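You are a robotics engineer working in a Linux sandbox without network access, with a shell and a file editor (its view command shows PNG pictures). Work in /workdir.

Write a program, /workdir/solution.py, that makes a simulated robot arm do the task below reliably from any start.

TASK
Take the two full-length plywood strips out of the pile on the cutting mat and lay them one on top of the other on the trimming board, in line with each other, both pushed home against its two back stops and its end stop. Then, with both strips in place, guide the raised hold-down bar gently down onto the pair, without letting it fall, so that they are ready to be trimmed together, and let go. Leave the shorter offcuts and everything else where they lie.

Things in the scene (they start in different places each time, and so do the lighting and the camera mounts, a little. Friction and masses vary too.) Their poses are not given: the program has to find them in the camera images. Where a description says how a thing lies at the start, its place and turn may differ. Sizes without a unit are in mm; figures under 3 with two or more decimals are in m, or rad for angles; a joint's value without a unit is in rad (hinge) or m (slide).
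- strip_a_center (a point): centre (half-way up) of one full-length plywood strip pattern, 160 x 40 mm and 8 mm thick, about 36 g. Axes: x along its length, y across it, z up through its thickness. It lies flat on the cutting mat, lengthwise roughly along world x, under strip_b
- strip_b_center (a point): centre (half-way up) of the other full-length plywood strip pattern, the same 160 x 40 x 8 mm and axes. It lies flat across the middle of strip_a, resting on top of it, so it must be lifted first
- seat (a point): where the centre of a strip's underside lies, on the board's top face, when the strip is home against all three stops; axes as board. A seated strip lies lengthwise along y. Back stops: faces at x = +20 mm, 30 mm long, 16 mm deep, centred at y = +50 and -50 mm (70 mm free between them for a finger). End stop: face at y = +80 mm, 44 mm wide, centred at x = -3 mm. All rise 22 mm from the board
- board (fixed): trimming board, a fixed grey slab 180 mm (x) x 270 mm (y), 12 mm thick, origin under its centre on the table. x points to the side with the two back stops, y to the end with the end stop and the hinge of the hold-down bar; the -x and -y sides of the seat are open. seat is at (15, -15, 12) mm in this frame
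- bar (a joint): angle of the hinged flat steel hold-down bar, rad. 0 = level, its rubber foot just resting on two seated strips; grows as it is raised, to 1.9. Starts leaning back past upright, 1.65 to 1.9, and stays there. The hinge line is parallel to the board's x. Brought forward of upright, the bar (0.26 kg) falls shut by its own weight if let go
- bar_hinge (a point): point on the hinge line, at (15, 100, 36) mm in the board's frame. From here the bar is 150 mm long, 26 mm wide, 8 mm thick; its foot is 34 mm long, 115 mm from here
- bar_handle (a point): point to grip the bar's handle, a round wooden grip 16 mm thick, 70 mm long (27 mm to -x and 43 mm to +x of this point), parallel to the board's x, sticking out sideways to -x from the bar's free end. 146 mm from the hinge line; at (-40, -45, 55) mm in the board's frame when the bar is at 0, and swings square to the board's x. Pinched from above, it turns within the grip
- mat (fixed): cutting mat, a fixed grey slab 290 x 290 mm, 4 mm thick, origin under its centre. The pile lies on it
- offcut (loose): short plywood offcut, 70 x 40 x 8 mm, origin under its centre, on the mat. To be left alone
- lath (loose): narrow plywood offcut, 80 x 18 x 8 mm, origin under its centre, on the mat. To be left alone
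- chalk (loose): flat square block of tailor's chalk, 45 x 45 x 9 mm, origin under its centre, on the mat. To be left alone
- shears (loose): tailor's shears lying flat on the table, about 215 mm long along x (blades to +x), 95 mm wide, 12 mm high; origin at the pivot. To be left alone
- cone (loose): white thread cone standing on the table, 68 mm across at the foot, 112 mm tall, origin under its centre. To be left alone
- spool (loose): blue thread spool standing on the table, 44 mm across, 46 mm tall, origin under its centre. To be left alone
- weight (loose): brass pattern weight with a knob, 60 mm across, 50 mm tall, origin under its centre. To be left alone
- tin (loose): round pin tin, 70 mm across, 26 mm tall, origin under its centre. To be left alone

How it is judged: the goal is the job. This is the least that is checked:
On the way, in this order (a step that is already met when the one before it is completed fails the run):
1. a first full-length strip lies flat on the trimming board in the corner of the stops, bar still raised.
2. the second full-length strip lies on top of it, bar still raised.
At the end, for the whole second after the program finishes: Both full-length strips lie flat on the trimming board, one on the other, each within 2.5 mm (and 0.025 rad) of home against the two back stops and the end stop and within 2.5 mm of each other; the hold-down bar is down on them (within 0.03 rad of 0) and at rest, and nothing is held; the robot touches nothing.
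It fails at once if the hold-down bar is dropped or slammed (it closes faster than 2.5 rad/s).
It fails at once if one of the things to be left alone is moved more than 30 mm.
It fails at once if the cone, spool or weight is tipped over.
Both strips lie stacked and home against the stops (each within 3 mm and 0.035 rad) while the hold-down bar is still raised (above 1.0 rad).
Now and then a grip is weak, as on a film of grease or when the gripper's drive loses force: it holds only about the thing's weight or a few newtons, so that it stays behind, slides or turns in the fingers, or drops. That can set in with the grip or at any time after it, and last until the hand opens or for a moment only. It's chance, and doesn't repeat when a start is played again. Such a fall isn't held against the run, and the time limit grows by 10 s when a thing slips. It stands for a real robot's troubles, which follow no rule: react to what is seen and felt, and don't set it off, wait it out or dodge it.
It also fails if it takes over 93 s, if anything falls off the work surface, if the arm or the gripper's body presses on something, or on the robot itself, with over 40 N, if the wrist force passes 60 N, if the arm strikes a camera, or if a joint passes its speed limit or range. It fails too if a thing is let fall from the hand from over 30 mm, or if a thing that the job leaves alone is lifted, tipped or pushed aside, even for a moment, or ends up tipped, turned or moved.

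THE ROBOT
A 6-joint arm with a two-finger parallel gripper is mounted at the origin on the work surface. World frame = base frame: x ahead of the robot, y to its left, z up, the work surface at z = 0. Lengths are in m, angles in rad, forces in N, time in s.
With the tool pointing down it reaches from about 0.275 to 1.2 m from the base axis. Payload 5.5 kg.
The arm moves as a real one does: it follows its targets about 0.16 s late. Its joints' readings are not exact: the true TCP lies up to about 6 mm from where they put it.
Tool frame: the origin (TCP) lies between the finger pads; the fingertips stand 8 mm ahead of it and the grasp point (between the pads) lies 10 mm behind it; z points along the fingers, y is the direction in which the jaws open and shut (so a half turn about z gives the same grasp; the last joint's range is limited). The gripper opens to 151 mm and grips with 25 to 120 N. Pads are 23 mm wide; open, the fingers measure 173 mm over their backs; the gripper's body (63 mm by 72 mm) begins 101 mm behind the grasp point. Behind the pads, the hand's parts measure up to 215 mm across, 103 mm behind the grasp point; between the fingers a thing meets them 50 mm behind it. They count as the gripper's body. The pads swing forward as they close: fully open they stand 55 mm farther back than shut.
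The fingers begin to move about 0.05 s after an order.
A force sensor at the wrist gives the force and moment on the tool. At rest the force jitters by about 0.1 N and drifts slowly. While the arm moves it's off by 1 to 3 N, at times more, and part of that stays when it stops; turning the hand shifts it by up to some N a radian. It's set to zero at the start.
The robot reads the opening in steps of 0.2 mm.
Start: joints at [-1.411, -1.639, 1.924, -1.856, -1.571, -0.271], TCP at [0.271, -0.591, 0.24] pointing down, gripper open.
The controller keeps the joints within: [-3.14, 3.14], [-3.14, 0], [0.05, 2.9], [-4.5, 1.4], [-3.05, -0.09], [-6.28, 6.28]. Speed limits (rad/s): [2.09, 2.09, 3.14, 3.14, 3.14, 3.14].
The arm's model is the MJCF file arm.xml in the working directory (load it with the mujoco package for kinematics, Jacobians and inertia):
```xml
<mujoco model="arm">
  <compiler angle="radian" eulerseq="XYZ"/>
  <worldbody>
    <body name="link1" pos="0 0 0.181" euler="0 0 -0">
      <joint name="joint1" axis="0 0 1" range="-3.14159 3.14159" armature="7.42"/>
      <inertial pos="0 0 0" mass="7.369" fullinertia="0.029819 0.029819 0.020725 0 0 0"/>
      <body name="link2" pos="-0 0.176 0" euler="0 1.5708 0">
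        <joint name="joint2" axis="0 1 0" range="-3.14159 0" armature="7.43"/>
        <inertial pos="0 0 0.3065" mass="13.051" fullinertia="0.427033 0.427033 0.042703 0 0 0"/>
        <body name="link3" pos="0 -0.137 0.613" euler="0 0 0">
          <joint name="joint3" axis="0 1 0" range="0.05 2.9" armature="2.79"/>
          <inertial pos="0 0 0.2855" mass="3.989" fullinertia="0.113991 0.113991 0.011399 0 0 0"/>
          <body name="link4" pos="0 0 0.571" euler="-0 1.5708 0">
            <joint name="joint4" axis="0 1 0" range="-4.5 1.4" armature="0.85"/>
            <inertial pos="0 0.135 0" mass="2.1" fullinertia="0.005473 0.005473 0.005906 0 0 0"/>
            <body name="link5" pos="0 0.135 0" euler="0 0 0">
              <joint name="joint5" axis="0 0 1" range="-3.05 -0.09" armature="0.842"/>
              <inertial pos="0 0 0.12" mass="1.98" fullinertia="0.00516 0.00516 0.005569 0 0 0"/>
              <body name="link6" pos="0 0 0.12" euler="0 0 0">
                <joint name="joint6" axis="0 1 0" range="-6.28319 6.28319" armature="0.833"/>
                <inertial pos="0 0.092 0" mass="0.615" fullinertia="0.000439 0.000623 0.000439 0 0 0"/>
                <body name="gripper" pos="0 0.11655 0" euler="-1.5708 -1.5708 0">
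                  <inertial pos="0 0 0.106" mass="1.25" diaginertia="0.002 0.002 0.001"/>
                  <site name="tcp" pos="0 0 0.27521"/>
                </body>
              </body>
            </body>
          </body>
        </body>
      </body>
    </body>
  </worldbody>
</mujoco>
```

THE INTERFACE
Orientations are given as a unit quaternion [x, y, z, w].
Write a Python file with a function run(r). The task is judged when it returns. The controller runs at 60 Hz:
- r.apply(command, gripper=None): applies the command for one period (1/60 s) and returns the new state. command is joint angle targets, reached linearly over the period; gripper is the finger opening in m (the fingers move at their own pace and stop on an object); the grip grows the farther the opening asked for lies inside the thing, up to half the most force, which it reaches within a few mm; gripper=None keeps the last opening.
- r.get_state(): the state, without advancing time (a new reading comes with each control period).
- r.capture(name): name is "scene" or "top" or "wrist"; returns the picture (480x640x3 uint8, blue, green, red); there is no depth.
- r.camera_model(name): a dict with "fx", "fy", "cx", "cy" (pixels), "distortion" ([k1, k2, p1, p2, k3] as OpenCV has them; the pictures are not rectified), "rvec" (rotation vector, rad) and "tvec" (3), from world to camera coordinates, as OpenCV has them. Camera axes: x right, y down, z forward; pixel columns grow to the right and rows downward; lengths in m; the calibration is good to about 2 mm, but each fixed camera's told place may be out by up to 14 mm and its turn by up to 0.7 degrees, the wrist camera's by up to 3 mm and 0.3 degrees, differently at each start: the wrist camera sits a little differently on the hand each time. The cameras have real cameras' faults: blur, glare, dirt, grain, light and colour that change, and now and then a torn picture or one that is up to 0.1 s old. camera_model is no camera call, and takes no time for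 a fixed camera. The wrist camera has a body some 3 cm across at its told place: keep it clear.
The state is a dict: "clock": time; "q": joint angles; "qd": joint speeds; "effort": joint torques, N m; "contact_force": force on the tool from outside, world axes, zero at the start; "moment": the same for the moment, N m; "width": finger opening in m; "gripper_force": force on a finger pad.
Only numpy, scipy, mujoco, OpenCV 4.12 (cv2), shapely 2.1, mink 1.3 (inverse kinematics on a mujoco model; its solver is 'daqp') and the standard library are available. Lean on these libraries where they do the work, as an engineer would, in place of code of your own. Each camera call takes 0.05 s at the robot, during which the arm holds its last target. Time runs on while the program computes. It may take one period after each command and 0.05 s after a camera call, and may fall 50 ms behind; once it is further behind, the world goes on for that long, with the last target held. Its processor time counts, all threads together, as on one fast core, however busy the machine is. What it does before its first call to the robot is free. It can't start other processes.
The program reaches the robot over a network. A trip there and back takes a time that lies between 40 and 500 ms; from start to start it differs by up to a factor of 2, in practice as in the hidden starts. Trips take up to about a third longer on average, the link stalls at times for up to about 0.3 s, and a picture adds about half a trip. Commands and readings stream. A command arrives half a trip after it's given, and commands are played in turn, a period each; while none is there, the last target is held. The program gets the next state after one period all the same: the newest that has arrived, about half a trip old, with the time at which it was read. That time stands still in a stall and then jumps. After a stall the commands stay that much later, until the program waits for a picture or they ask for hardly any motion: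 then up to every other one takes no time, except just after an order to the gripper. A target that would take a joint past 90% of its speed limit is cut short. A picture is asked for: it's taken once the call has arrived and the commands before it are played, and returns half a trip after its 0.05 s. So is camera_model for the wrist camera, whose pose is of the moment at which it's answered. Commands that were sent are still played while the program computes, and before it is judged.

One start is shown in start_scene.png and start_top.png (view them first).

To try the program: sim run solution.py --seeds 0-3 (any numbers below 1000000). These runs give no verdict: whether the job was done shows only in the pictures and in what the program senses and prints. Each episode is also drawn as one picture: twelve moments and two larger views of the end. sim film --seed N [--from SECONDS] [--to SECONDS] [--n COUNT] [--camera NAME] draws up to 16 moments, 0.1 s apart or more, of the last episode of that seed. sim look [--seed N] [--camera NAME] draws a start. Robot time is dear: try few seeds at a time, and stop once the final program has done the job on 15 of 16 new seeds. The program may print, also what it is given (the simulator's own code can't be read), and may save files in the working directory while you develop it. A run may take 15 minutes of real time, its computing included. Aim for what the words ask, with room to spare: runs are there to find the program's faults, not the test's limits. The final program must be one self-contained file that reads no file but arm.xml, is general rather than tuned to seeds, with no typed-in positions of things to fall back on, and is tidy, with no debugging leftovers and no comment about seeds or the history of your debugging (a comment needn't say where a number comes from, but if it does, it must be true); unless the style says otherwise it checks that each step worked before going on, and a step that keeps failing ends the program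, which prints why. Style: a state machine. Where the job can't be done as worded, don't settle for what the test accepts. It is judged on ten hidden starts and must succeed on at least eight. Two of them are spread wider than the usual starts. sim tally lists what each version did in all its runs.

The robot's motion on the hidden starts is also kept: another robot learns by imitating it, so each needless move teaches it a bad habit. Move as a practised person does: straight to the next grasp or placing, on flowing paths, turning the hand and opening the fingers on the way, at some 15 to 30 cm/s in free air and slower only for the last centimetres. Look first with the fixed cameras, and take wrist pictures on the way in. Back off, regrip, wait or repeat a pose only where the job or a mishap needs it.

```bash
cd /workdir; ls -la; cat arm.xml | head -5; sim --help; nproc; python -V
```

View /workdir/start_scene.png

View /workdir/start_top.png

```text
total 852
drwxr-xr-x  3 agent agent   4096 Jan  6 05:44 .
drwxr-xr-x 23 root  root    4096 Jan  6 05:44 ..
-rw-r--r--  1 agent agent   1917 Jan  1  1970 arm.xml
drwxr-xr-x  2 agent agent   4096 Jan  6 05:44 pics
-rw-r--r--  1 agent agent 485579 Jan  1  1970 start_scene.png
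-rw-r--r--  1 agent agent 367578 Jan  1  1970 start_top.png
<mujoco model="arm">
  <compiler angle="radian" eulerseq="XYZ"/>
  <worldbody>
    <body name="link1" pos="0 0 0.181" euler="0 0 -0">
      <joint name="joint1" axis="0 0 1" range="-3.14159 3.14159" armature="7.42"/>
usage: sim [-h] {run,look,film,tally} ...

positional arguments:
  {run,look,film,tally}

options:
  -h, --help            show this help message and exit
4
Python 3.13.15
```

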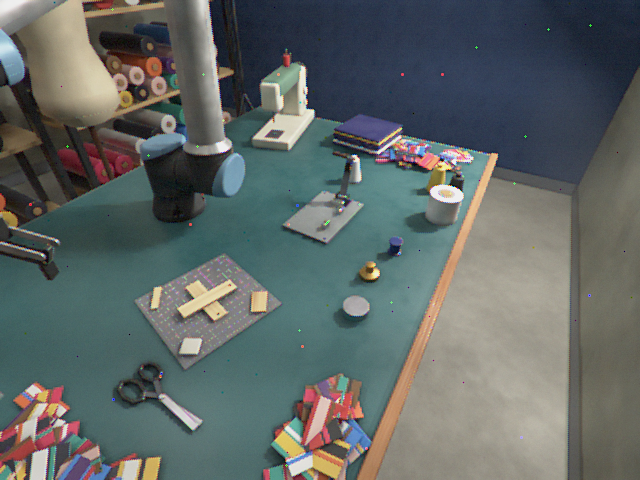

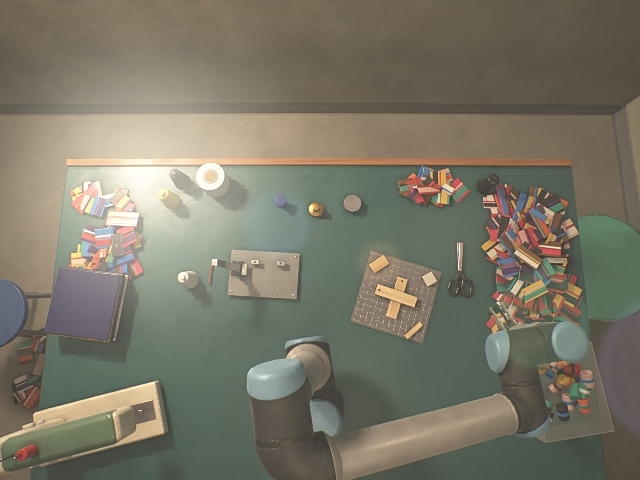

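```bash
cd /workdir; ls pics; for c in run look film tally; do sim $c --help; done; sim tally
```

```bash
cd /workdir; python -c "
import cv2
a=cv2.imread('start_top.png');b=cv2.imread('start_scene.png')
A=cv2.resize(a[220:360,170:480],None,fx=4,fy=4,interpolation=cv2.INTER_CUBIC)
B=cv2.resize(b[140:380,110:420],None,fx=4,fy=4,interpolation=cv2.INTER_CUBIC)
cv2.imwrite('z.png',cv2.vconcat([A,B]))"
```

View /workdir/z.png

```text
usage: sim run [-h] [--seeds SEEDS] [--film] program

positional arguments:
  program

options:
  -h, --help     show this help message and exit
  --seeds SEEDS
  --film
usage: sim look [-h] [--seed SEED] [--camera CAMERA]

options:
  -h, --help       show this help message and exit
  --seed SEED
  --camera CAMERA
usage: sim film [-h] [--seed SEED] [--from START] [--to STOP] [--n N]
                [--camera CAMERA]

options:
  -h, --help       show this help message and exit
  --seed SEED
  --from START
  --to STOP
  --n N
  --camera CAMERA
usage: sim tally [-h] [program]

positional arguments:
  program

options:
  -h, --help  show this help message and exit
no runs yet
```

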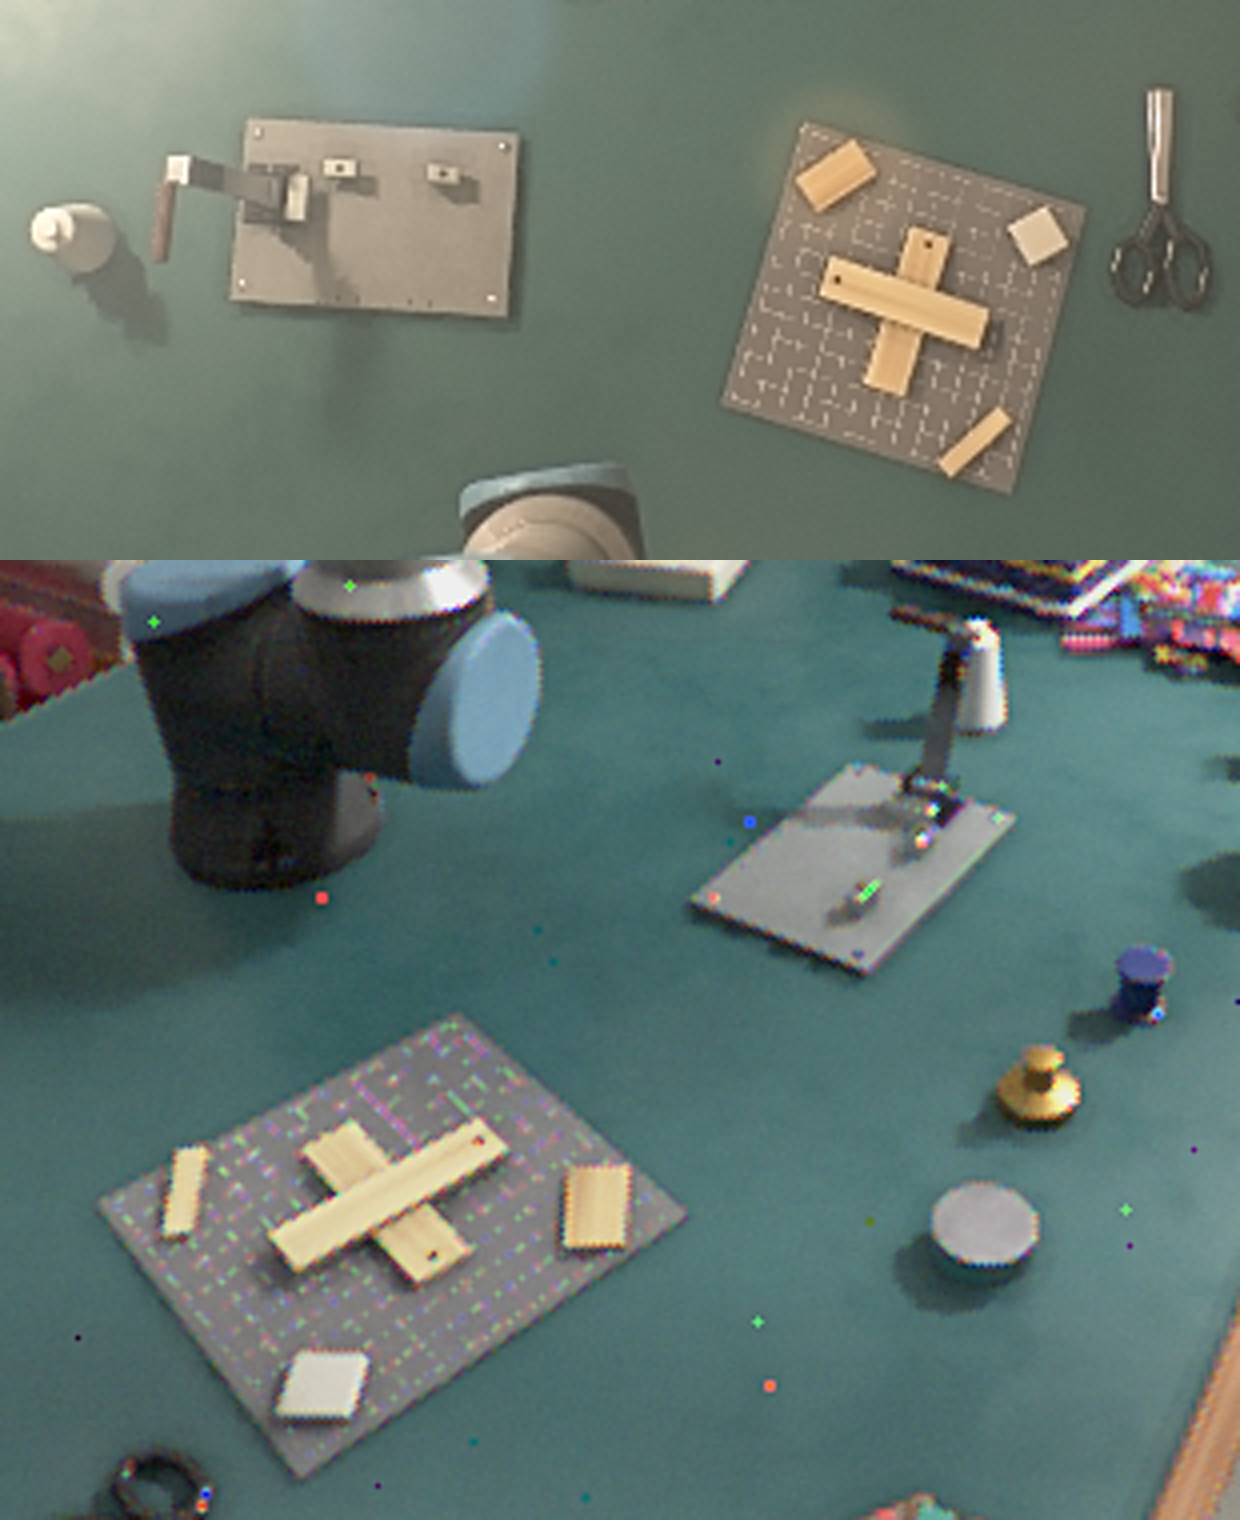

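```bash
cd /workdir; time sim look --seed 1; sim look --seed 2 --camera top; sim look --seed 2 --camera wrist; ls -la pics
```

```text
picture: /workdir/pics/look_1.png
picture: /workdir/pics/look_2.png
picture: /workdir/pics/look_3.png
total 1452
drwxr-xr-x 2 agent agent   4096 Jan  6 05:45 .
drwxr-xr-x 3 agent agent   4096 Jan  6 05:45 ..
-rw-r--r-- 1 agent agent 456212 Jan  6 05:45 look_1.png
-rw-r--r-- 1 agent agent 641898 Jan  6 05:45 look_2.png
-rw-r--r-- 1 agent agent 374877 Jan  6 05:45 look_3.png

real	0m5.143s
user	0m0.033s
sys	0m0.004s
```

View /workdir/pics/look_1.png

View /workdir/pics/look_2.png

View /workdir/pics/look_3.png

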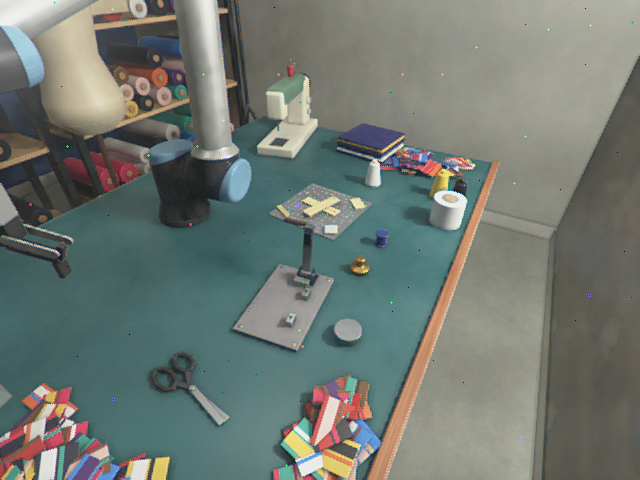

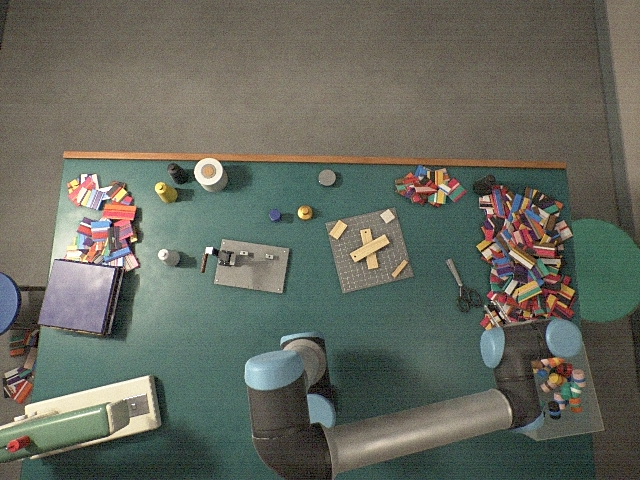

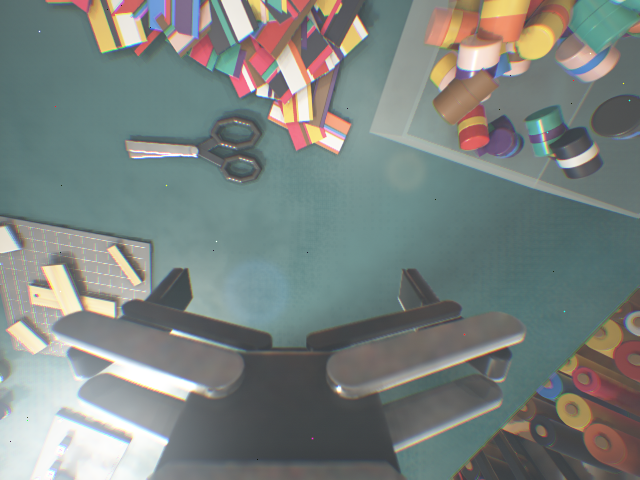

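```bash
cd /workdir; mkdir -p data; cat > probe0.py <<'E'
import pickle, numpy as np, time, os
def run(r):
    d={}
    for n in ('top','scene','wrist'):
        t=r.get_state()['clock']
        d[n]=r.capture(n); d[n+'_m']=r.camera_model(n)
        print(n,t,r.get_state()['clock'],d[n+'_m'])
    d['s']=r.get_state(); print(d['s'])
    k=len(os.listdir('/workdir/data'))
    pickle.dump(d,open('/workdir/data/p0_%d_%d.pkl'%(k,os.getpid()),'wb'))
E
time sim run probe0.py --seeds 0-3; ls data pics
for s in 3 4 5 6 7 8 9 10 11 12 13 14; do sim look --seed $s --camera top; done
```

```text
seed 0: ran (1.72 s)
  peaks (forces smoothed over 0.04 s; joint_speed as a share of its limit): {'wrist_N': 0.03, 'joint_speed': 0.0}
  printed:
    top 0.0 0.1 {'fx': 432.1133333333333, 'fy': 431.56666666666666, 'cx': 324.15333333333336, 'cy': 239.78666666666666, 'distortion': array([-0.0562 ,  0.06441,  0.0006 ,  0.00081, -0.02084]), 'rvec': array([ 2.11065757, -2.13823681,  0.19936106]), 'tvec': array([-0.02731281,  0.62062574,  1.58713586])}
    scene 0.1 0.2083 {'fx': 366.18, 'fy': 366.23, 'cx': 321.49, 'cy': 235.12, 'distortion': array([-0.03299,  0.0374 ,  0.00034, -0.00014, -0.01302]), 'rvec': array([ 2.18327762,  0.56651316, -0.27369042]), 'tvec': array([-0.50720626, -0.08884388,  1.39319876])}
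    wrist 0.2083 0.4 {'fx': 269.12, 'fy': 287.88000000000005, 'cx': 305.18, 'cy': 232.85999999999999, 'distortion': array([0., 0., 0., 0., 0.]), 'rvec': array([-0.64327666,  2.9423982 ,  0.55289649]), 'tvec': array([-0.00786748,  0.53490557,  0.69582054])}
    {'clock': 0.4, 'q': array([-1.41098187, -1.63870395,  1.92422443, -1.85633961, -1.57083137,
           -0.27100164]), 'qd': array([ 1.23247563e-04, -7.29898866e-05, -4.14482996e-04, -7.24625378e-04,
            5.05636105e-04,  7.36866714e-04]), 'effort': array([ 3.54798821e-03, -4.03427436e+01, -4.73004889e+01, -4.54823230e+00,
            3.20896608e-05, -4.30319651e-03]), 'contact_force': array([0.08254245, 0.14295023, 0.10192142]), 'moment': array([ 0.00147915, -0.00881253,  0.00785373]), 'gripper_force': 0.0, 'width': 0.150733}
seed 1: ran (1.69 s)
  peaks (forces smoothed over 0.04 s; joint_speed as a share of its limit): {'wrist_N': 0.03, 'joint_speed': 0.0}
  printed:
    top 0.0 0.1 {'fx': 432.1133333333333, 'fy': 431.56666666666666, 'cx': 324.15333333333336, 'cy': 239.78666666666666, 'distortion': array([-0.0562 ,  0.06441,  0.0006 ,  0.00081, -0.02084]), 'rvec': array([ 2.09436867, -2.13800732,  0.19437761]), 'tvec': array([0.00660422, 0.60644852, 1.60291197])}
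    scene 0.1 0.2167 {'fx': 366.18, 'fy': 366.23, 'cx': 321.49, 'cy': 235.12, 'distortion': array([-0.03299,  0.0374 ,  0.00034, -0.00014, -0.01302]), 'rvec': array([ 2.14587066,  0.55762552, -0.26870078]), 'tvec': array([-0.51605253, -0.08859613,  1.37933472])}
    wrist 0.2167 0.375 {'fx': 269.12, 'fy': 287.88000000000005, 'cx': 305.18, 'cy': 232.85999999999999, 'distortion': array([0., 0., 0., 0., 0.]), 'rvec': array([-0.64327665,  2.94239815,  0.55289651]), 'tvec': array([-0.00786473,  0.53490547,  0.6958221 ])}
    {'clock': 0.375, 'q': array([-1.41098155, -1.63870175,  1.92416214, -1.85632134, -1.57080913,
           -0.27097469]), 'qd': array([ 7.95301534e-05, -4.32889051e-04, -5.35178107e-04,  1.72330227e-04,
           -4.86719636e-04,  8.76054087e-05]), 'effort': array([ 2.28098053e-03, -4.03533620e+01, -4.72912815e+01, -4.55241079e+00,
            2.10433723e-03, -2.03751826e-03]), 'contact_force': array([-0.13743115, -0.02431144, -0.11038148]), 'moment': array([-0.00262126,  0.00239468, -0.00445439]), 'gripper_force': 0.0, 'width': 0.150733}
seed 2: ran (1.67 s)
  peaks (forces smoothed over 0.04 s; joint_speed as a share of its limit): {'wrist_N': 0.03, 'joint_speed': 0.0}
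  printed:
    top 0.0 0.0833 {'fx': 432.1133333333333, 'fy': 431.56666666666666, 'cx': 324.15333333333336, 'cy': 239.78666666666666, 'distortion': array([-0.0562 ,  0.06441,  0.0006 ,  0.00081, -0.02084]), 'rvec': array([ 2.14344029, -2.11169711,  0.22516495]), 'tvec': array([-0.04083893,  0.62859387,  1.61226093])}
    scene 0.0833 0.2083 {'fx': 366.18, 'fy': 366.23, 'cx': 321.49, 'cy': 235.12, 'distortion': array([-0.03299,  0.0374 ,  0.00034, -0.00014, -0.01302]), 'rvec': array([ 2.18781037,  0.56359019, -0.29470893]), 'tvec': array([-0.50933686, -0.10105594,  1.38442472])}
    wrist 0.2083 0.3583 {'fx': 269.12, 'fy': 287.88000000000005, 'cx': 305.18, 'cy': 232.85999999999999, 'distortion': array([0., 0., 0., 0., 0.]), 'rvec': array([-0.64327663,  2.94239818,  0.5528964 ]), 'tvec': array([-0.00785616,  0.53490328,  0.69582057])}
    {'clock': 0.3583, 'q': array([-1.41099426, -1.63868828,  1.92422085, -1.85629264, -1.57078583,
           -0.27097851]), 'qd': array([-5.31793698e-05,  1.72406657e-04,  2.95749568e-04,  1.23114265e-04,
            1.72156771e-04,  1.05674949e-04]), 'effort': array([-7.07227586e-04, -4.03425460e+01, -4.72986959e+01, -4.55113796e+00,
            1.05541925e-02,  1.53028062e-03]), 'contact_force': array([0.09071885, 0.03434914, 0.16334182]), 'moment': array([-0.00608355,  0.00403415,  0.0085259 ]), 'gripper_force': 0.0, 'width': 0.150733}
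seed 3: ran (1.84 s)
  peaks (forces smoothed over 0.04 s; joint_speed as a share of its limit): {'wrist_N': 0.03, 'joint_speed': 0.0}
  printed:
    top 0.0 0.1167 {'fx': 432.1133333333333, 'fy': 431.56666666666666, 'cx': 324.15333333333336, 'cy': 239.78666666666666, 'distortion': array([-0.0562 ,  0.06441,  0.0006 ,  0.00081, -0.02084]), 'rvec': array([ 2.1591774 , -2.10887892,  0.17838729]), 'tvec': array([-0.03144251,  0.59727131,  1.62598036])}
    scene 0.1167 0.275 {'fx': 366.18, 'fy': 366.23, 'cx': 321.49, 'cy': 235.12, 'distortion': array([-0.03299,  0.0374 ,  0.00034, -0.00014, -0.01302]), 'rvec': array([ 2.18719227,  0.57991843, -0.28340733]), 'tvec': array([-0.50529532, -0.12173919,  1.393974  ])}
    wrist 0.275 0.5083 {'fx': 269.12, 'fy': 287.88000000000005, 'cx': 305.18, 'cy': 232.85999999999999, 'distortion': array([0., 0., 0., 0., 0.]), 'rvec': array([-0.64327723,  2.94239794,  0.55289646]), 'tvec': array([-0.00786421,  0.53490522,  0.69582176])}
    {'clock': 0.5083, 'q': array([-1.41096903, -1.63873242,  1.92419107, -1.85632115, -1.57076623,
           -0.27100081]), 'qd': array([-0.0005635 ,  0.00020996, -0.00035342, -0.00069716, -0.00064509,
            0.00037347]), 'effort': array([-1.57646785e-03, -4.03518029e+01, -4.72962304e+01, -4.55255004e+00,
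            4.67484126e-03,  1.70724828e-03]), 'contact_force': array([-0.01313273, -0.1980227 ,  0.06280507]), 'moment': array([-0.00010116,  0.00660786,  0.00267868]), 'gripper_force': 0.0, 'width': 0.150733}
4 run
data:
p0_0_1134.pkl
p0_1_1133.pkl
p0_2_1138.pkl
p0_3_1129.pkl

pics:
look_1.png
look_2.png
look_3.png
picture: /workdir/pics/look_4.png
picture: /workdir/pics/look_5.png
picture: /workdir/pics/look_6.png
picture: /workdir/pics/look_7.png
picture: /workdir/pics/look_8.png
picture: /workdir/pics/look_9.png
picture: /workdir/pics/look_10.png
picture: /workdir/pics/look_11.png
picture: /workdir/pics/look_12.png
picture: /workdir/pics/look_13.png
picture: /workdir/pics/look_14.png
picture: /workdir/pics/look_15.png

real	0m10.094s
user	0m0.020s
sys	0m0.022s
```

```bash
cd /workdir; python -c "
import cv2,numpy as np
ims=[cv2.resize(cv2.imread('pics/look_%d.png'%i)[150:370,130:510],None,fx=1.6,fy=1.6,interpolation=cv2.INTER_CUBIC) for i in range(4,16)]
cv2.imwrite('z.png',cv2.vconcat([cv2.hconcat(ims[i:i+3]) for i in range(0,12,3)]))
import pickle,glob,mujoco
m=mujoco.MjModel.from_xml_path('arm.xml');d=mujoco.MjData(m)
np.set_printoptions(precision=4,suppress=True)
for f in glob.glob('data/p0*'):
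  D=pickle.load(open(f,'rb'))
  d.qpos[:]=D['s']['q'];mujoco.mj_kinematics(m,d)
  p=d.site_xpos[0];R=d.site_xmat[0].reshape(3,3)
  for n in ('top','scene','wrist'):
    c=D[n+'_m'];Rc=cv2.Rodrigues(c['rvec'])[0];pc=-Rc.T@c['tvec'];print(n,pc)
  print(R.T@(pc-p));print(R.T@Rc.T)
print(p,R)
"
```

View /workdir/z.png

```text
top [ 0.3162 -0.0314  1.6745]
scene [ 1.0008 -0.7556  0.7961]
wrist [ 0.3065 -0.6857  0.4541]
[ 0.101   0.0078 -0.2141]
[[-0.0003 -0.9318 -0.3631]
 [ 1.     -0.0004  0.0003]
 [-0.0004 -0.3631  0.9318]]
top [ 0.3193 -0.021   1.7027]
scene [ 1.0193 -0.7566  0.7758]
wrist [ 0.3065 -0.6857  0.4541]
[ 0.101   0.0079 -0.2141]
[[-0.0003 -0.9317 -0.3631]
 [ 1.     -0.0004  0.0003]
 [-0.0005 -0.3631  0.9317]]
top [ 0.3072 -0.0047  1.7035]
scene [ 1.0175 -0.743   0.7739]
wrist [ 0.3065 -0.6857  0.4541]
[ 0.101   0.0078 -0.2141]
[[-0.0002 -0.9318 -0.3631]
 [ 1.     -0.0004  0.0004]
 [-0.0005 -0.3631  0.9318]]
top [ 0.2888 -0.0178  1.6892]
scene [ 1.007  -0.7746  0.7501]
wrist [ 0.3065 -0.6857  0.4541]
[ 0.101   0.0078 -0.2141]
[[-0.0002 -0.9317 -0.3631]
 [ 1.     -0.0004  0.0003]
 [-0.0004 -0.3631  0.9317]]
[ 0.2714 -0.5907  0.24  ] [[ 0.4176 -0.9086 -0.    ]
 [-0.9086 -0.4176 -0.0001]
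 [ 0.0001  0.     -1.    ]]
```

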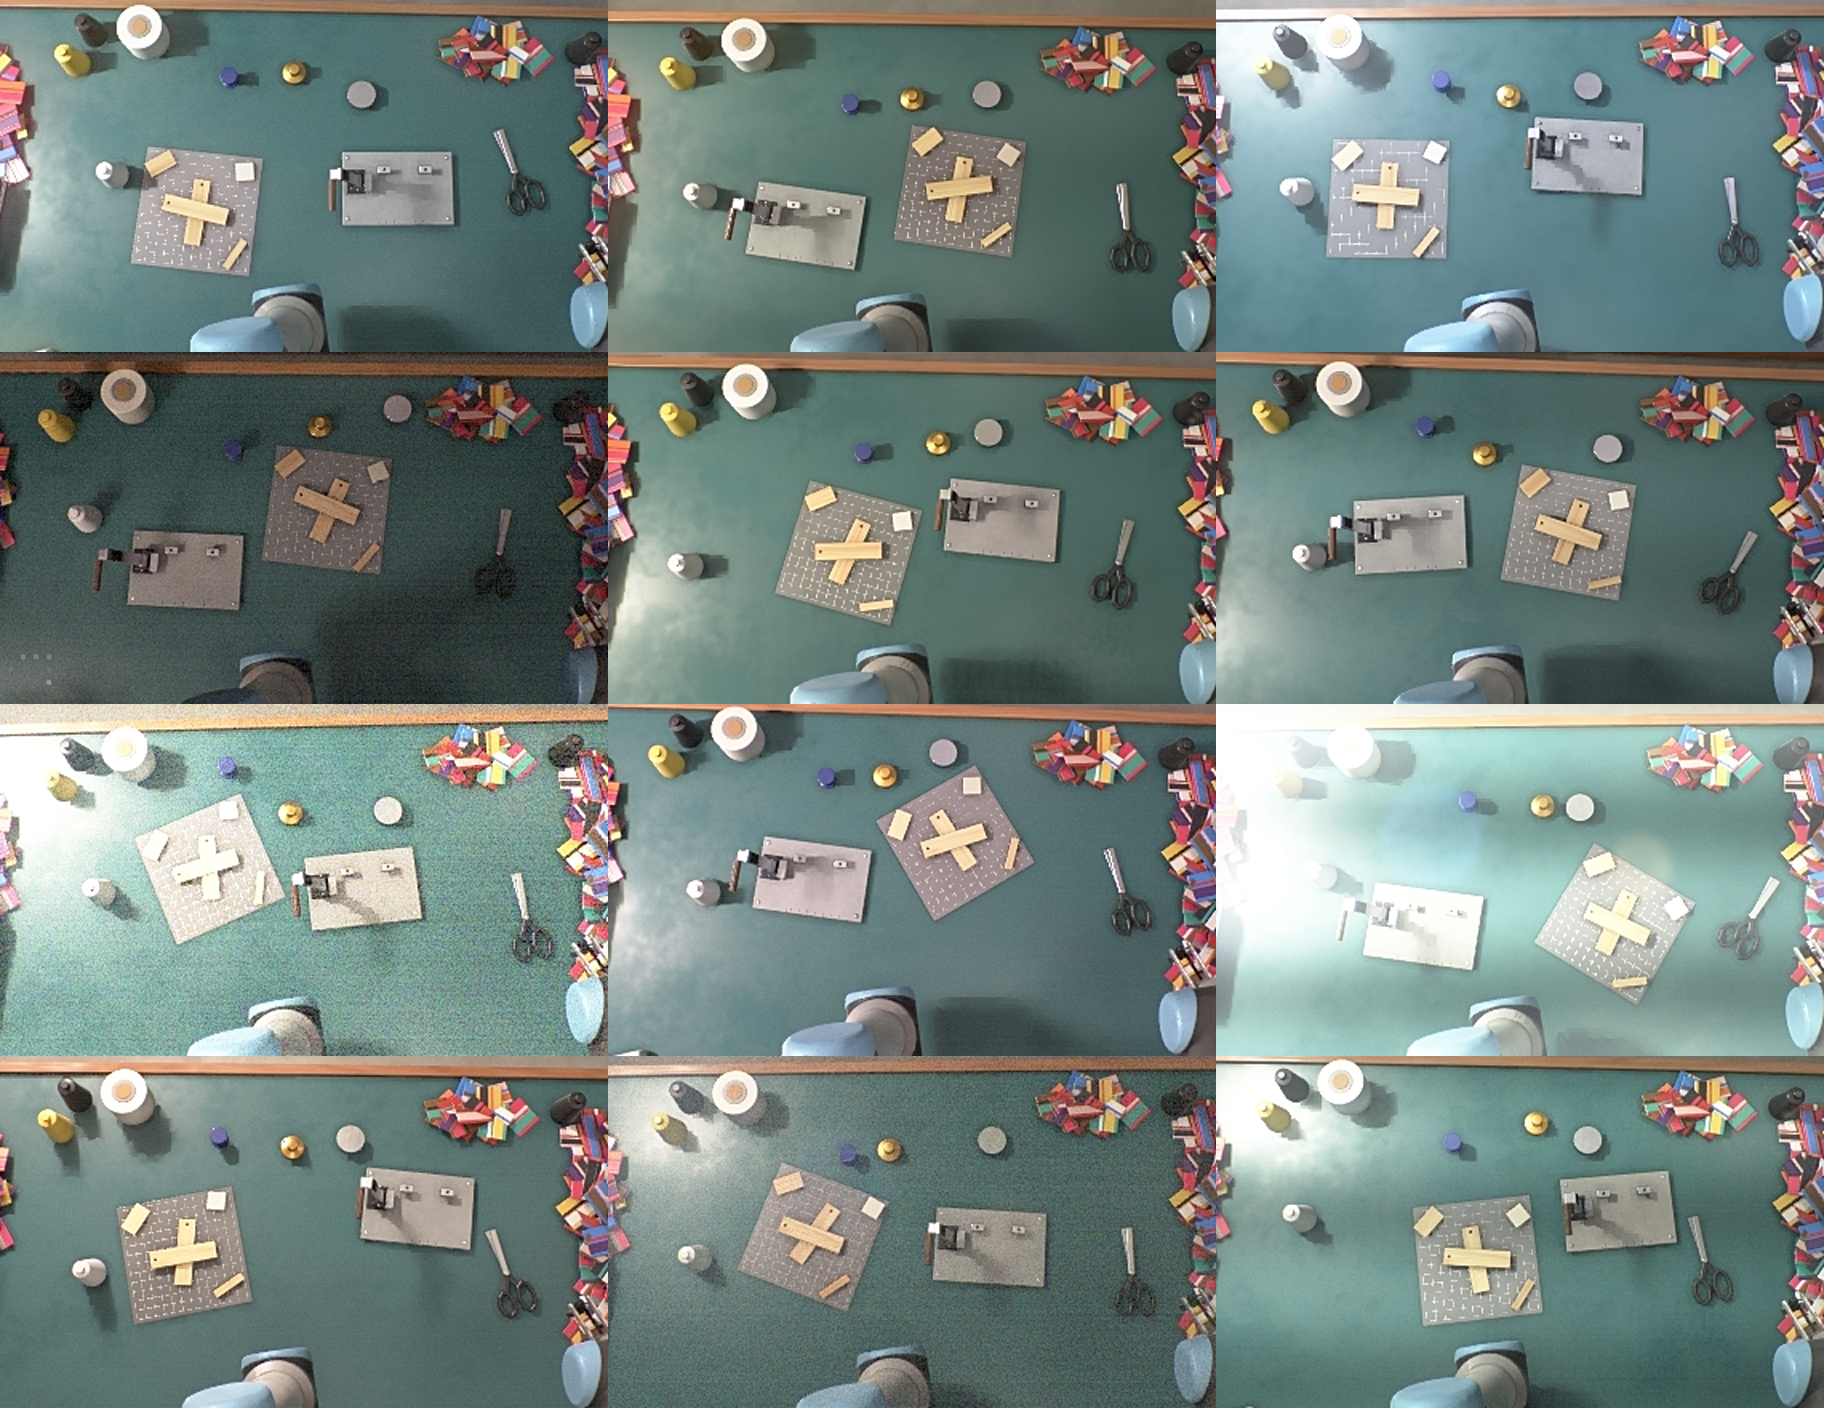

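```bash
cd /workdir; mkdir -p looks; for i in $(seq 4 15); do cp pics/look_$i.png looks/top_$((i-1)).png; done
for s in $(seq 15 54); do f=$(sim look --seed $s --camera top | awk '{print $2}'); mv $f looks/top_$s.png; done; ls looks | wc -l
cat > coarse.py <<'E'
import cv2, numpy as np, pickle, glob, time
def rotz(a):
    c,s=np.cos(a),np.sin(a); return np.array([[c,-s,0],[s,c,0],[0,0,1.]])
def project(m,P):
    R=cv2.Rodrigues(m['rvec'])[0]; Q=P@R.T+m['tvec']; x=Q[...,0]/Q[...,2]; y=Q[...,1]/Q[...,2]
    k1,k2,p1,p2,k3=m['distortion']; r2=x*x+y*y; k=1+r2*(k1+r2*(k2+r2*k3))
    return np.stack([m['fx']*(x*k+2*p1*x*y+p2*(r2+2*x*x))+m['cx'], m['fy']*(y*k+p1*(r2+2*y*y)+2*p2*x*y)+m['cy']],-1)
def plan(f,m,c,half,z,res):
    xs=np.arange(-half[0],half[0],res)+c[0]; ys=np.arange(-half[1],half[1],res)+c[1]
    X,Y=np.meshgrid(xs,ys); uv=project(m,np.stack([X,Y,np.full_like(X,z)],-1)).astype(np.float32)
    return cv2.remap(f,uv[...,0],uv[...,1],cv2.INTER_LINEAR,borderMode=cv2.BORDER_REPLICATE),np.array([xs[0],ys[0]])
def rects(p,org,res,size,yaws,soft):
    gx=cv2.Sobel(p,cv2.CV_32F,1,0)/8; gy=cv2.Sobel(p,cv2.CV_32F,0,1)/8
    mag=np.hypot(gx,gy); n=mag+soft*np.median(mag)+.3
    g=np.dstack([gx/n,gy/n]); h,w=p.shape; out=[]
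    L,W=size[0]/res,size[1]/res
    for a in yaws:
        c,s=np.cos(a),np.sin(a)
        ww,hh=int(abs(c)*w+abs(s)*h),int(abs(s)*w+abs(c)*h)
        R=np.array([[c,-s],[s,c]]); t=np.array([w,h])/2-R@np.array([ww,hh])/2
        G=cv2.warpAffine(g,np.c_[R,t],(ww,hh),flags=cv2.INTER_LINEAR|cv2.WARP_INVERSE_MAP)
        u=G[...,0]*np.float32(c)+G[...,1]*np.float32(s); v=G[...,1]*np.float32(c)-G[...,0]*np.float32(s)
        au,av=np.abs(u),np.abs(v)
        bu=cv2.blur(u,(1,int(W)|1)); bv=cv2.blur(v,(int(L)|1,1))
        tu=cv2.blur(av,(1,int(W)|1))*.5; tv=cv2.blur(au,(int(L)|1,1))*.5
        l,k=int(round(L)),int(round(W))
        sides=[(bu-tu)[k//2:hh-k+k//2,:ww-l],(-bu-tu)[k//2:hh-k+k//2,l:],(bv-tv)[:hh-k,l//2:ww-l+l//2],(-bv-tv)[k:,l//2:ww-l+l//2]]
        S=(sides[0]+sides[1]+sides[2]+sides[3])/8+np.minimum(np.minimum(sides[0],sides[1]),np.minimum(sides[2],sides[3]))/2
        _,mx,_,loc=cv2.minMaxLoc(S)
        out.append((mx,org+res*(R@(np.array(loc)+[l/2,k/2])+t),a))
    return sorted(out,key=lambda o:-o[0])
if __name__=='__main__':
    m=pickle.load(open(glob.glob('data/p0_0*')[0],'rb'))['top_m']
    tiles=[]
    for s in range(3,55):
        im=cv2.imread(f'looks/top_{s}.png'); t=time.process_time()
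        f=cv2.GaussianBlur(im.astype(np.float32),(0,0),0.9)
        p,org=plan(f[...,2].copy(),m,(.55,0),(.35,.65),.012,.005)
        B=rects(p,org,.005,(.18,.27),np.radians(np.arange(-90,90,4)),2)
        M=rects(p,org,.005,(.29,.29),np.radians(np.arange(-45,45,4)),2)
        t1=time.process_time()-t
        b=B[0]; b2=[o for o in B if np.linalg.norm(o[1]-b[1])>.05][0]; mt=M[0]; m2=([o for o in M if np.linalg.norm(o[1]-mt[1])>.05]+[(0,)])[0]
        wood=f[...,2]+f[...,1]*.5-f[...,0]*.75
        p,org=plan(wood,m,mt[1],(.16,.16),.016,.004)
        S=rects(p,org,.004,(.16,.04),np.radians(np.arange(-90,90,3)),2)
        s1=S[0]; s2=[o for o in S if abs(np.sin(o[2]-s1[2]))>.5][0]
        print(s,'board %.2f/%.2f'%(b[0],b2[0]),b[1].round(3),round(np.degrees(b[2])),'mat %.2f/%.2f'%(mt[0],m2[0]),mt[1].round(3),round(np.degrees(mt[2])),'strips %.2f %.2f'%(s1[0],s2[0]),round(np.degrees(s1[2])),round(np.degrees(s2[2])),'t %.2f %.2f'%(t1,time.process_time()-t))
        for o,sz in((b,(.18,.27)),(mt,(.29,.29)),(s1,(.16,.04)),(s2,(.16,.04))):
            C=np.array([[-1,-1,0],[1,-1,0],[1,1,0],[-1,1,0]])*np.r_[sz,0]/2@rotz(o[2]).T+np.r_[o[1],.012]
            cv2.polylines(im,[(project(m,C)*16).astype(np.int32)],True,(0,0,255),1,cv2.LINE_AA,4)
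        tiles.append(im[175:365,170:480])
    cv2.imwrite('z.png',cv2.vconcat([cv2.hconcat(tiles[i:i+6]) for i in range(4,52,6)]))
E
python coarse.py
```

View /workdir/z.png

```text
52
3 board 0.64/0.29 [ 0.503 -0.213] -2 mat 0.78/0.15 [0.459 0.277] -5 strips 0.58 0.51 75 -9 t 0.20 0.23
4 board 0.79/0.30 [0.424 0.276] -10 mat 0.81/0.17 [ 0.498 -0.103] -9 strips 0.60 0.52 -84 -12 t 0.18 0.21
5 board 0.69/0.30 [ 0.584 -0.152] -6 mat 0.83/0.12 [0.491 0.336] -1 strips 0.57 0.50 84 -3 t 0.16 0.19
6 board 0.70/0.28 [0.441 0.309] -2 mat 0.77/0.09 [ 0.583 -0.046] -9 strips 0.62 0.49 66 -24 t 0.19 0.22
7 board 0.67/0.26 [ 0.554 -0.204] -6 mat 0.85/0.07 [0.484 0.169] -17 strips 0.60 0.52 -90 -24 t 0.20 0.24
8 board 0.80/0.34 [0.525 0.289] 2 mat 0.83/0.15 [ 0.525 -0.107] -13 strips 0.62 0.51 72 -21 t 0.19 0.23
9 board 0.57/0.24 [ 0.513 -0.127] 6 mat 0.75/0.07 [0.57  0.247] 23 strips 0.37 0.32 -72 3 t 0.20 0.24
10 board 0.78/0.31 [0.543 0.26 ] -10 mat 0.81/0.11 [ 0.632 -0.096] 27 strips 0.64 0.56 -75 30 t 0.19 0.22
11 board 0.69/0.32 [0.429 0.25 ] -10 mat 0.72/0.13 [ 0.427 -0.212] -33 strips 0.49 0.41 63 -27 t 0.20 0.23
12 board 0.72/0.37 [ 0.592 -0.268] -6 mat 0.81/0.22 [0.487 0.311] 11 strips 0.54 0.51 -81 -3 t 0.19 0.22
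13 board 0.61/0.21 [ 0.497 -0.173] -6 mat 0.77/0.21 [0.534 0.258] -21 strips 0.63 0.54 69 -36 t 0.19 0.22
14 board 0.76/0.23 [ 0.583 -0.229] 2 mat 0.77/0.15 [0.47  0.119] 7 strips 0.59 0.48 84 12 t 0.18 0.21
15 board 0.78/0.38 [0.509 0.302] -10 mat 0.80/0.08 [ 0.523 -0.228] 7 strips 0.59 0.50 -87 9 t 0.18 0.21
16 board 0.78/0.26 [ 0.457 -0.242] -2 mat 0.73/0.13 [0.547 0.261] 19 strips 0.54 0.48 -66 6 t 0.18 0.20
17 board 0.66/0.37 [0.424 0.136] -6 mat 0.81/0.08 [ 0.564 -0.225] 3 strips 0.60 0.51 -87 -12 t 0.18 0.21
18 board 0.69/0.23 [ 0.582 -0.265] -10 mat 0.82/0.22 [0.486 0.174] -17 strips 0.48 0.39 0 81 t 0.19 0.22
19 board 0.84/0.34 [ 0.396 -0.252] -10 mat 0.78/0.15 [0.474 0.236] -1 strips 0.60 0.54 -90 -3 t 0.18 0.21
20 board 0.57/0.33 [ 0.527 -0.219] -2 mat 0.80/0.30 [0.517 0.123] 15 strips 0.53 0.52 -63 9 t 0.18 0.21
21 board 0.76/0.30 [0.455 0.344] -6 mat 0.83/0.10 [ 0.542 -0.242] -9 strips 0.60 0.52 72 6 t 0.18 0.21
22 board 0.60/0.32 [ 0.602 -0.193] 2 mat 0.79/0.21 [0.594 0.187] 19 strips 0.52 0.51 -75 18 t 0.18 0.21
23 board 0.81/0.32 [0.47  0.197] -10 mat 0.80/0.11 [ 0.439 -0.131] -17 strips 0.63 0.54 78 -30 t 0.20 0.23
24 board 0.83/0.25 [ 0.557 -0.225] -2 mat 0.86/0.13 [0.548 0.27 ] 3 strips 0.61 0.50 78 18 t 0.20 0.23
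25 board 0.76/0.33 [0.593 0.099] -2 mat 0.80/0.11 [ 0.489 -0.242] 7 strips 0.59 0.49 -78 3 t 0.19 0.23
26 board 0.77/0.30 [0.505 0.289] 2 mat 0.85/0.09 [ 0.533 -0.07 ] 7 strips 0.62 0.50 -81 21 t 0.18 0.22
27 board 0.61/0.37 [ 0.508 -0.255] -6 mat 0.82/0.33 [0.635 0.076] -25 strips 0.60 0.51 75 -12 t 0.19 0.22
28 board 0.81/0.29 [0.43  0.311] -10 mat 0.81/0.16 [ 0.575 -0.083] 35 strips 0.66 0.56 -66 48 t 0.19 0.22
29 board 0.79/0.29 [0.36  0.277] -2 mat 0.85/0.07 [ 0.576 -0.094] 35 strips 0.65 0.57 -45 51 t 0.21 0.25
30 board 0.72/0.32 [0.408 0.205] 2 mat 0.82/0.13 [ 0.479 -0.176] -25 strips 0.64 0.54 69 -9 t 0.21 0.24
31 board 0.71/0.24 [ 0.481 -0.128] -2 mat 0.73/0.08 [0.399 0.206] 7 strips 0.60 0.49 -90 12 t 0.20 0.23
32 board 0.71/0.27 [ 0.502 -0.078] -2 mat 0.79/0.25 [0.5   0.324] 11 strips 0.60 0.48 -81 15 t 0.19 0.23
33 board 0.62/0.33 [ 0.488 -0.257] -6 mat 0.77/0.30 [0.583 0.202] -17 strips 0.62 0.50 81 -33 t 0.19 0.22
34 board 0.79/0.26 [0.438 0.196] 2 mat 0.73/0.13 [ 0.411 -0.14 ] -9 strips 0.58 0.54 -87 0 t 0.19 0.22
35 board 0.77/0.21 [ 0.545 -0.189] 6 mat 0.81/0.08 [0.397 0.282] 15 strips 0.61 0.50 87 30 t 0.19 0.23
36 board 0.75/0.27 [0.552 0.34 ] -2 mat 0.85/0.07 [ 0.597 -0.057] 7 strips 0.59 0.48 84 12 t 0.18 0.21
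37 board 0.82/0.26 [ 0.444 -0.259] 2 mat 0.84/0.14 [0.405 0.251] -17 strips 0.47 0.42 66 -27 t 0.19 0.22
38 board 0.69/0.27 [0.55 0.14] -2 mat 0.78/0.08 [ 0.455 -0.258] -1 strips 0.62 0.52 87 9 t 0.19 0.22
39 board 0.53/0.29 [ 0.584 -0.157] -6 mat 0.73/0.16 [0.438 0.275] 3 strips 0.63 0.53 -84 -6 t 0.19 0.23
40 board 0.70/0.33 [ 0.586 -0.27 ] -10 mat 0.86/0.23 [0.471 0.115] -29 strips 0.57 0.54 51 -24 t 0.19 0.22
41 board 0.71/0.30 [0.642 0.133] 6 mat 0.82/0.10 [ 0.578 -0.278] -17 strips 0.64 0.53 87 -24 t 0.18 0.22
42 board 0.80/0.37 [0.445 0.282] 2 mat 0.80/0.15 [ 0.522 -0.088] 23 strips 0.64 0.53 -66 27 t 0.18 0.21
43 board 0.67/0.34 [0.507 0.224] 2 mat 0.84/0.18 [ 0.409 -0.291] -5 strips 0.62 0.49 78 -12 t 0.18 0.21
44 board 0.82/0.21 [0.522 0.29 ] 10 mat 0.85/0.08 [ 0.434 -0.118] -5 strips 0.61 0.54 -84 12 t 0.17 0.20
45 board 0.65/0.28 [0.567 0.231] 2 mat 0.80/0.18 [ 0.586 -0.223] -9 strips 0.52 0.51 -87 0 t 0.16 0.19
46 board 0.83/0.28 [0.587 0.226] 2 mat 0.84/0.20 [ 0.445 -0.18 ] -17 strips 0.63 0.46 60 -6 t 0.16 0.19
47 board 0.76/0.34 [0.444 0.28 ] -6 mat 0.85/0.21 [ 0.59  -0.168] 11 strips 0.65 0.55 -84 12 t 0.18 0.22
48 board 0.80/0.31 [0.549 0.325] 2 mat 0.87/0.22 [ 0.538 -0.054] 31 strips 0.61 0.54 -51 30 t 0.17 0.20
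49 board 0.82/0.33 [0.567 0.231] 2 mat 0.88/0.07 [ 0.553 -0.13 ] -1 strips 0.58 0.49 72 -6 t 0.17 0.20
50 board 0.75/0.30 [0.517 0.175] 6 mat 0.84/0.12 [ 0.462 -0.18 ] 3 strips 0.59 0.50 -87 -3 t 0.20 0.23
51 board 0.57/0.28 [ 0.478 -0.206] -6 mat 0.81/0.12 [0.59  0.109] -5 strips 0.57 0.51 72 -18 t 0.19 0.22
52 board 0.61/0.28 [ 0.487 -0.197] -10 mat 0.85/0.19 [0.448 0.152] -5 strips 0.60 0.50 84 -18 t 0.19 0.23
53 board 0.77/0.25 [ 0.553 -0.027] 6 mat 0.84/0.14 [0.461 0.351] 15 strips 0.60 0.50 -60 21 t 0.19 0.22
54 board 0.72/0.23 [ 0.544 -0.26 ] 2 mat 0.84/0.13 [0.574 0.161] -5 strips 0.42 0.36 -84 -15 t 0.20 0.23
```

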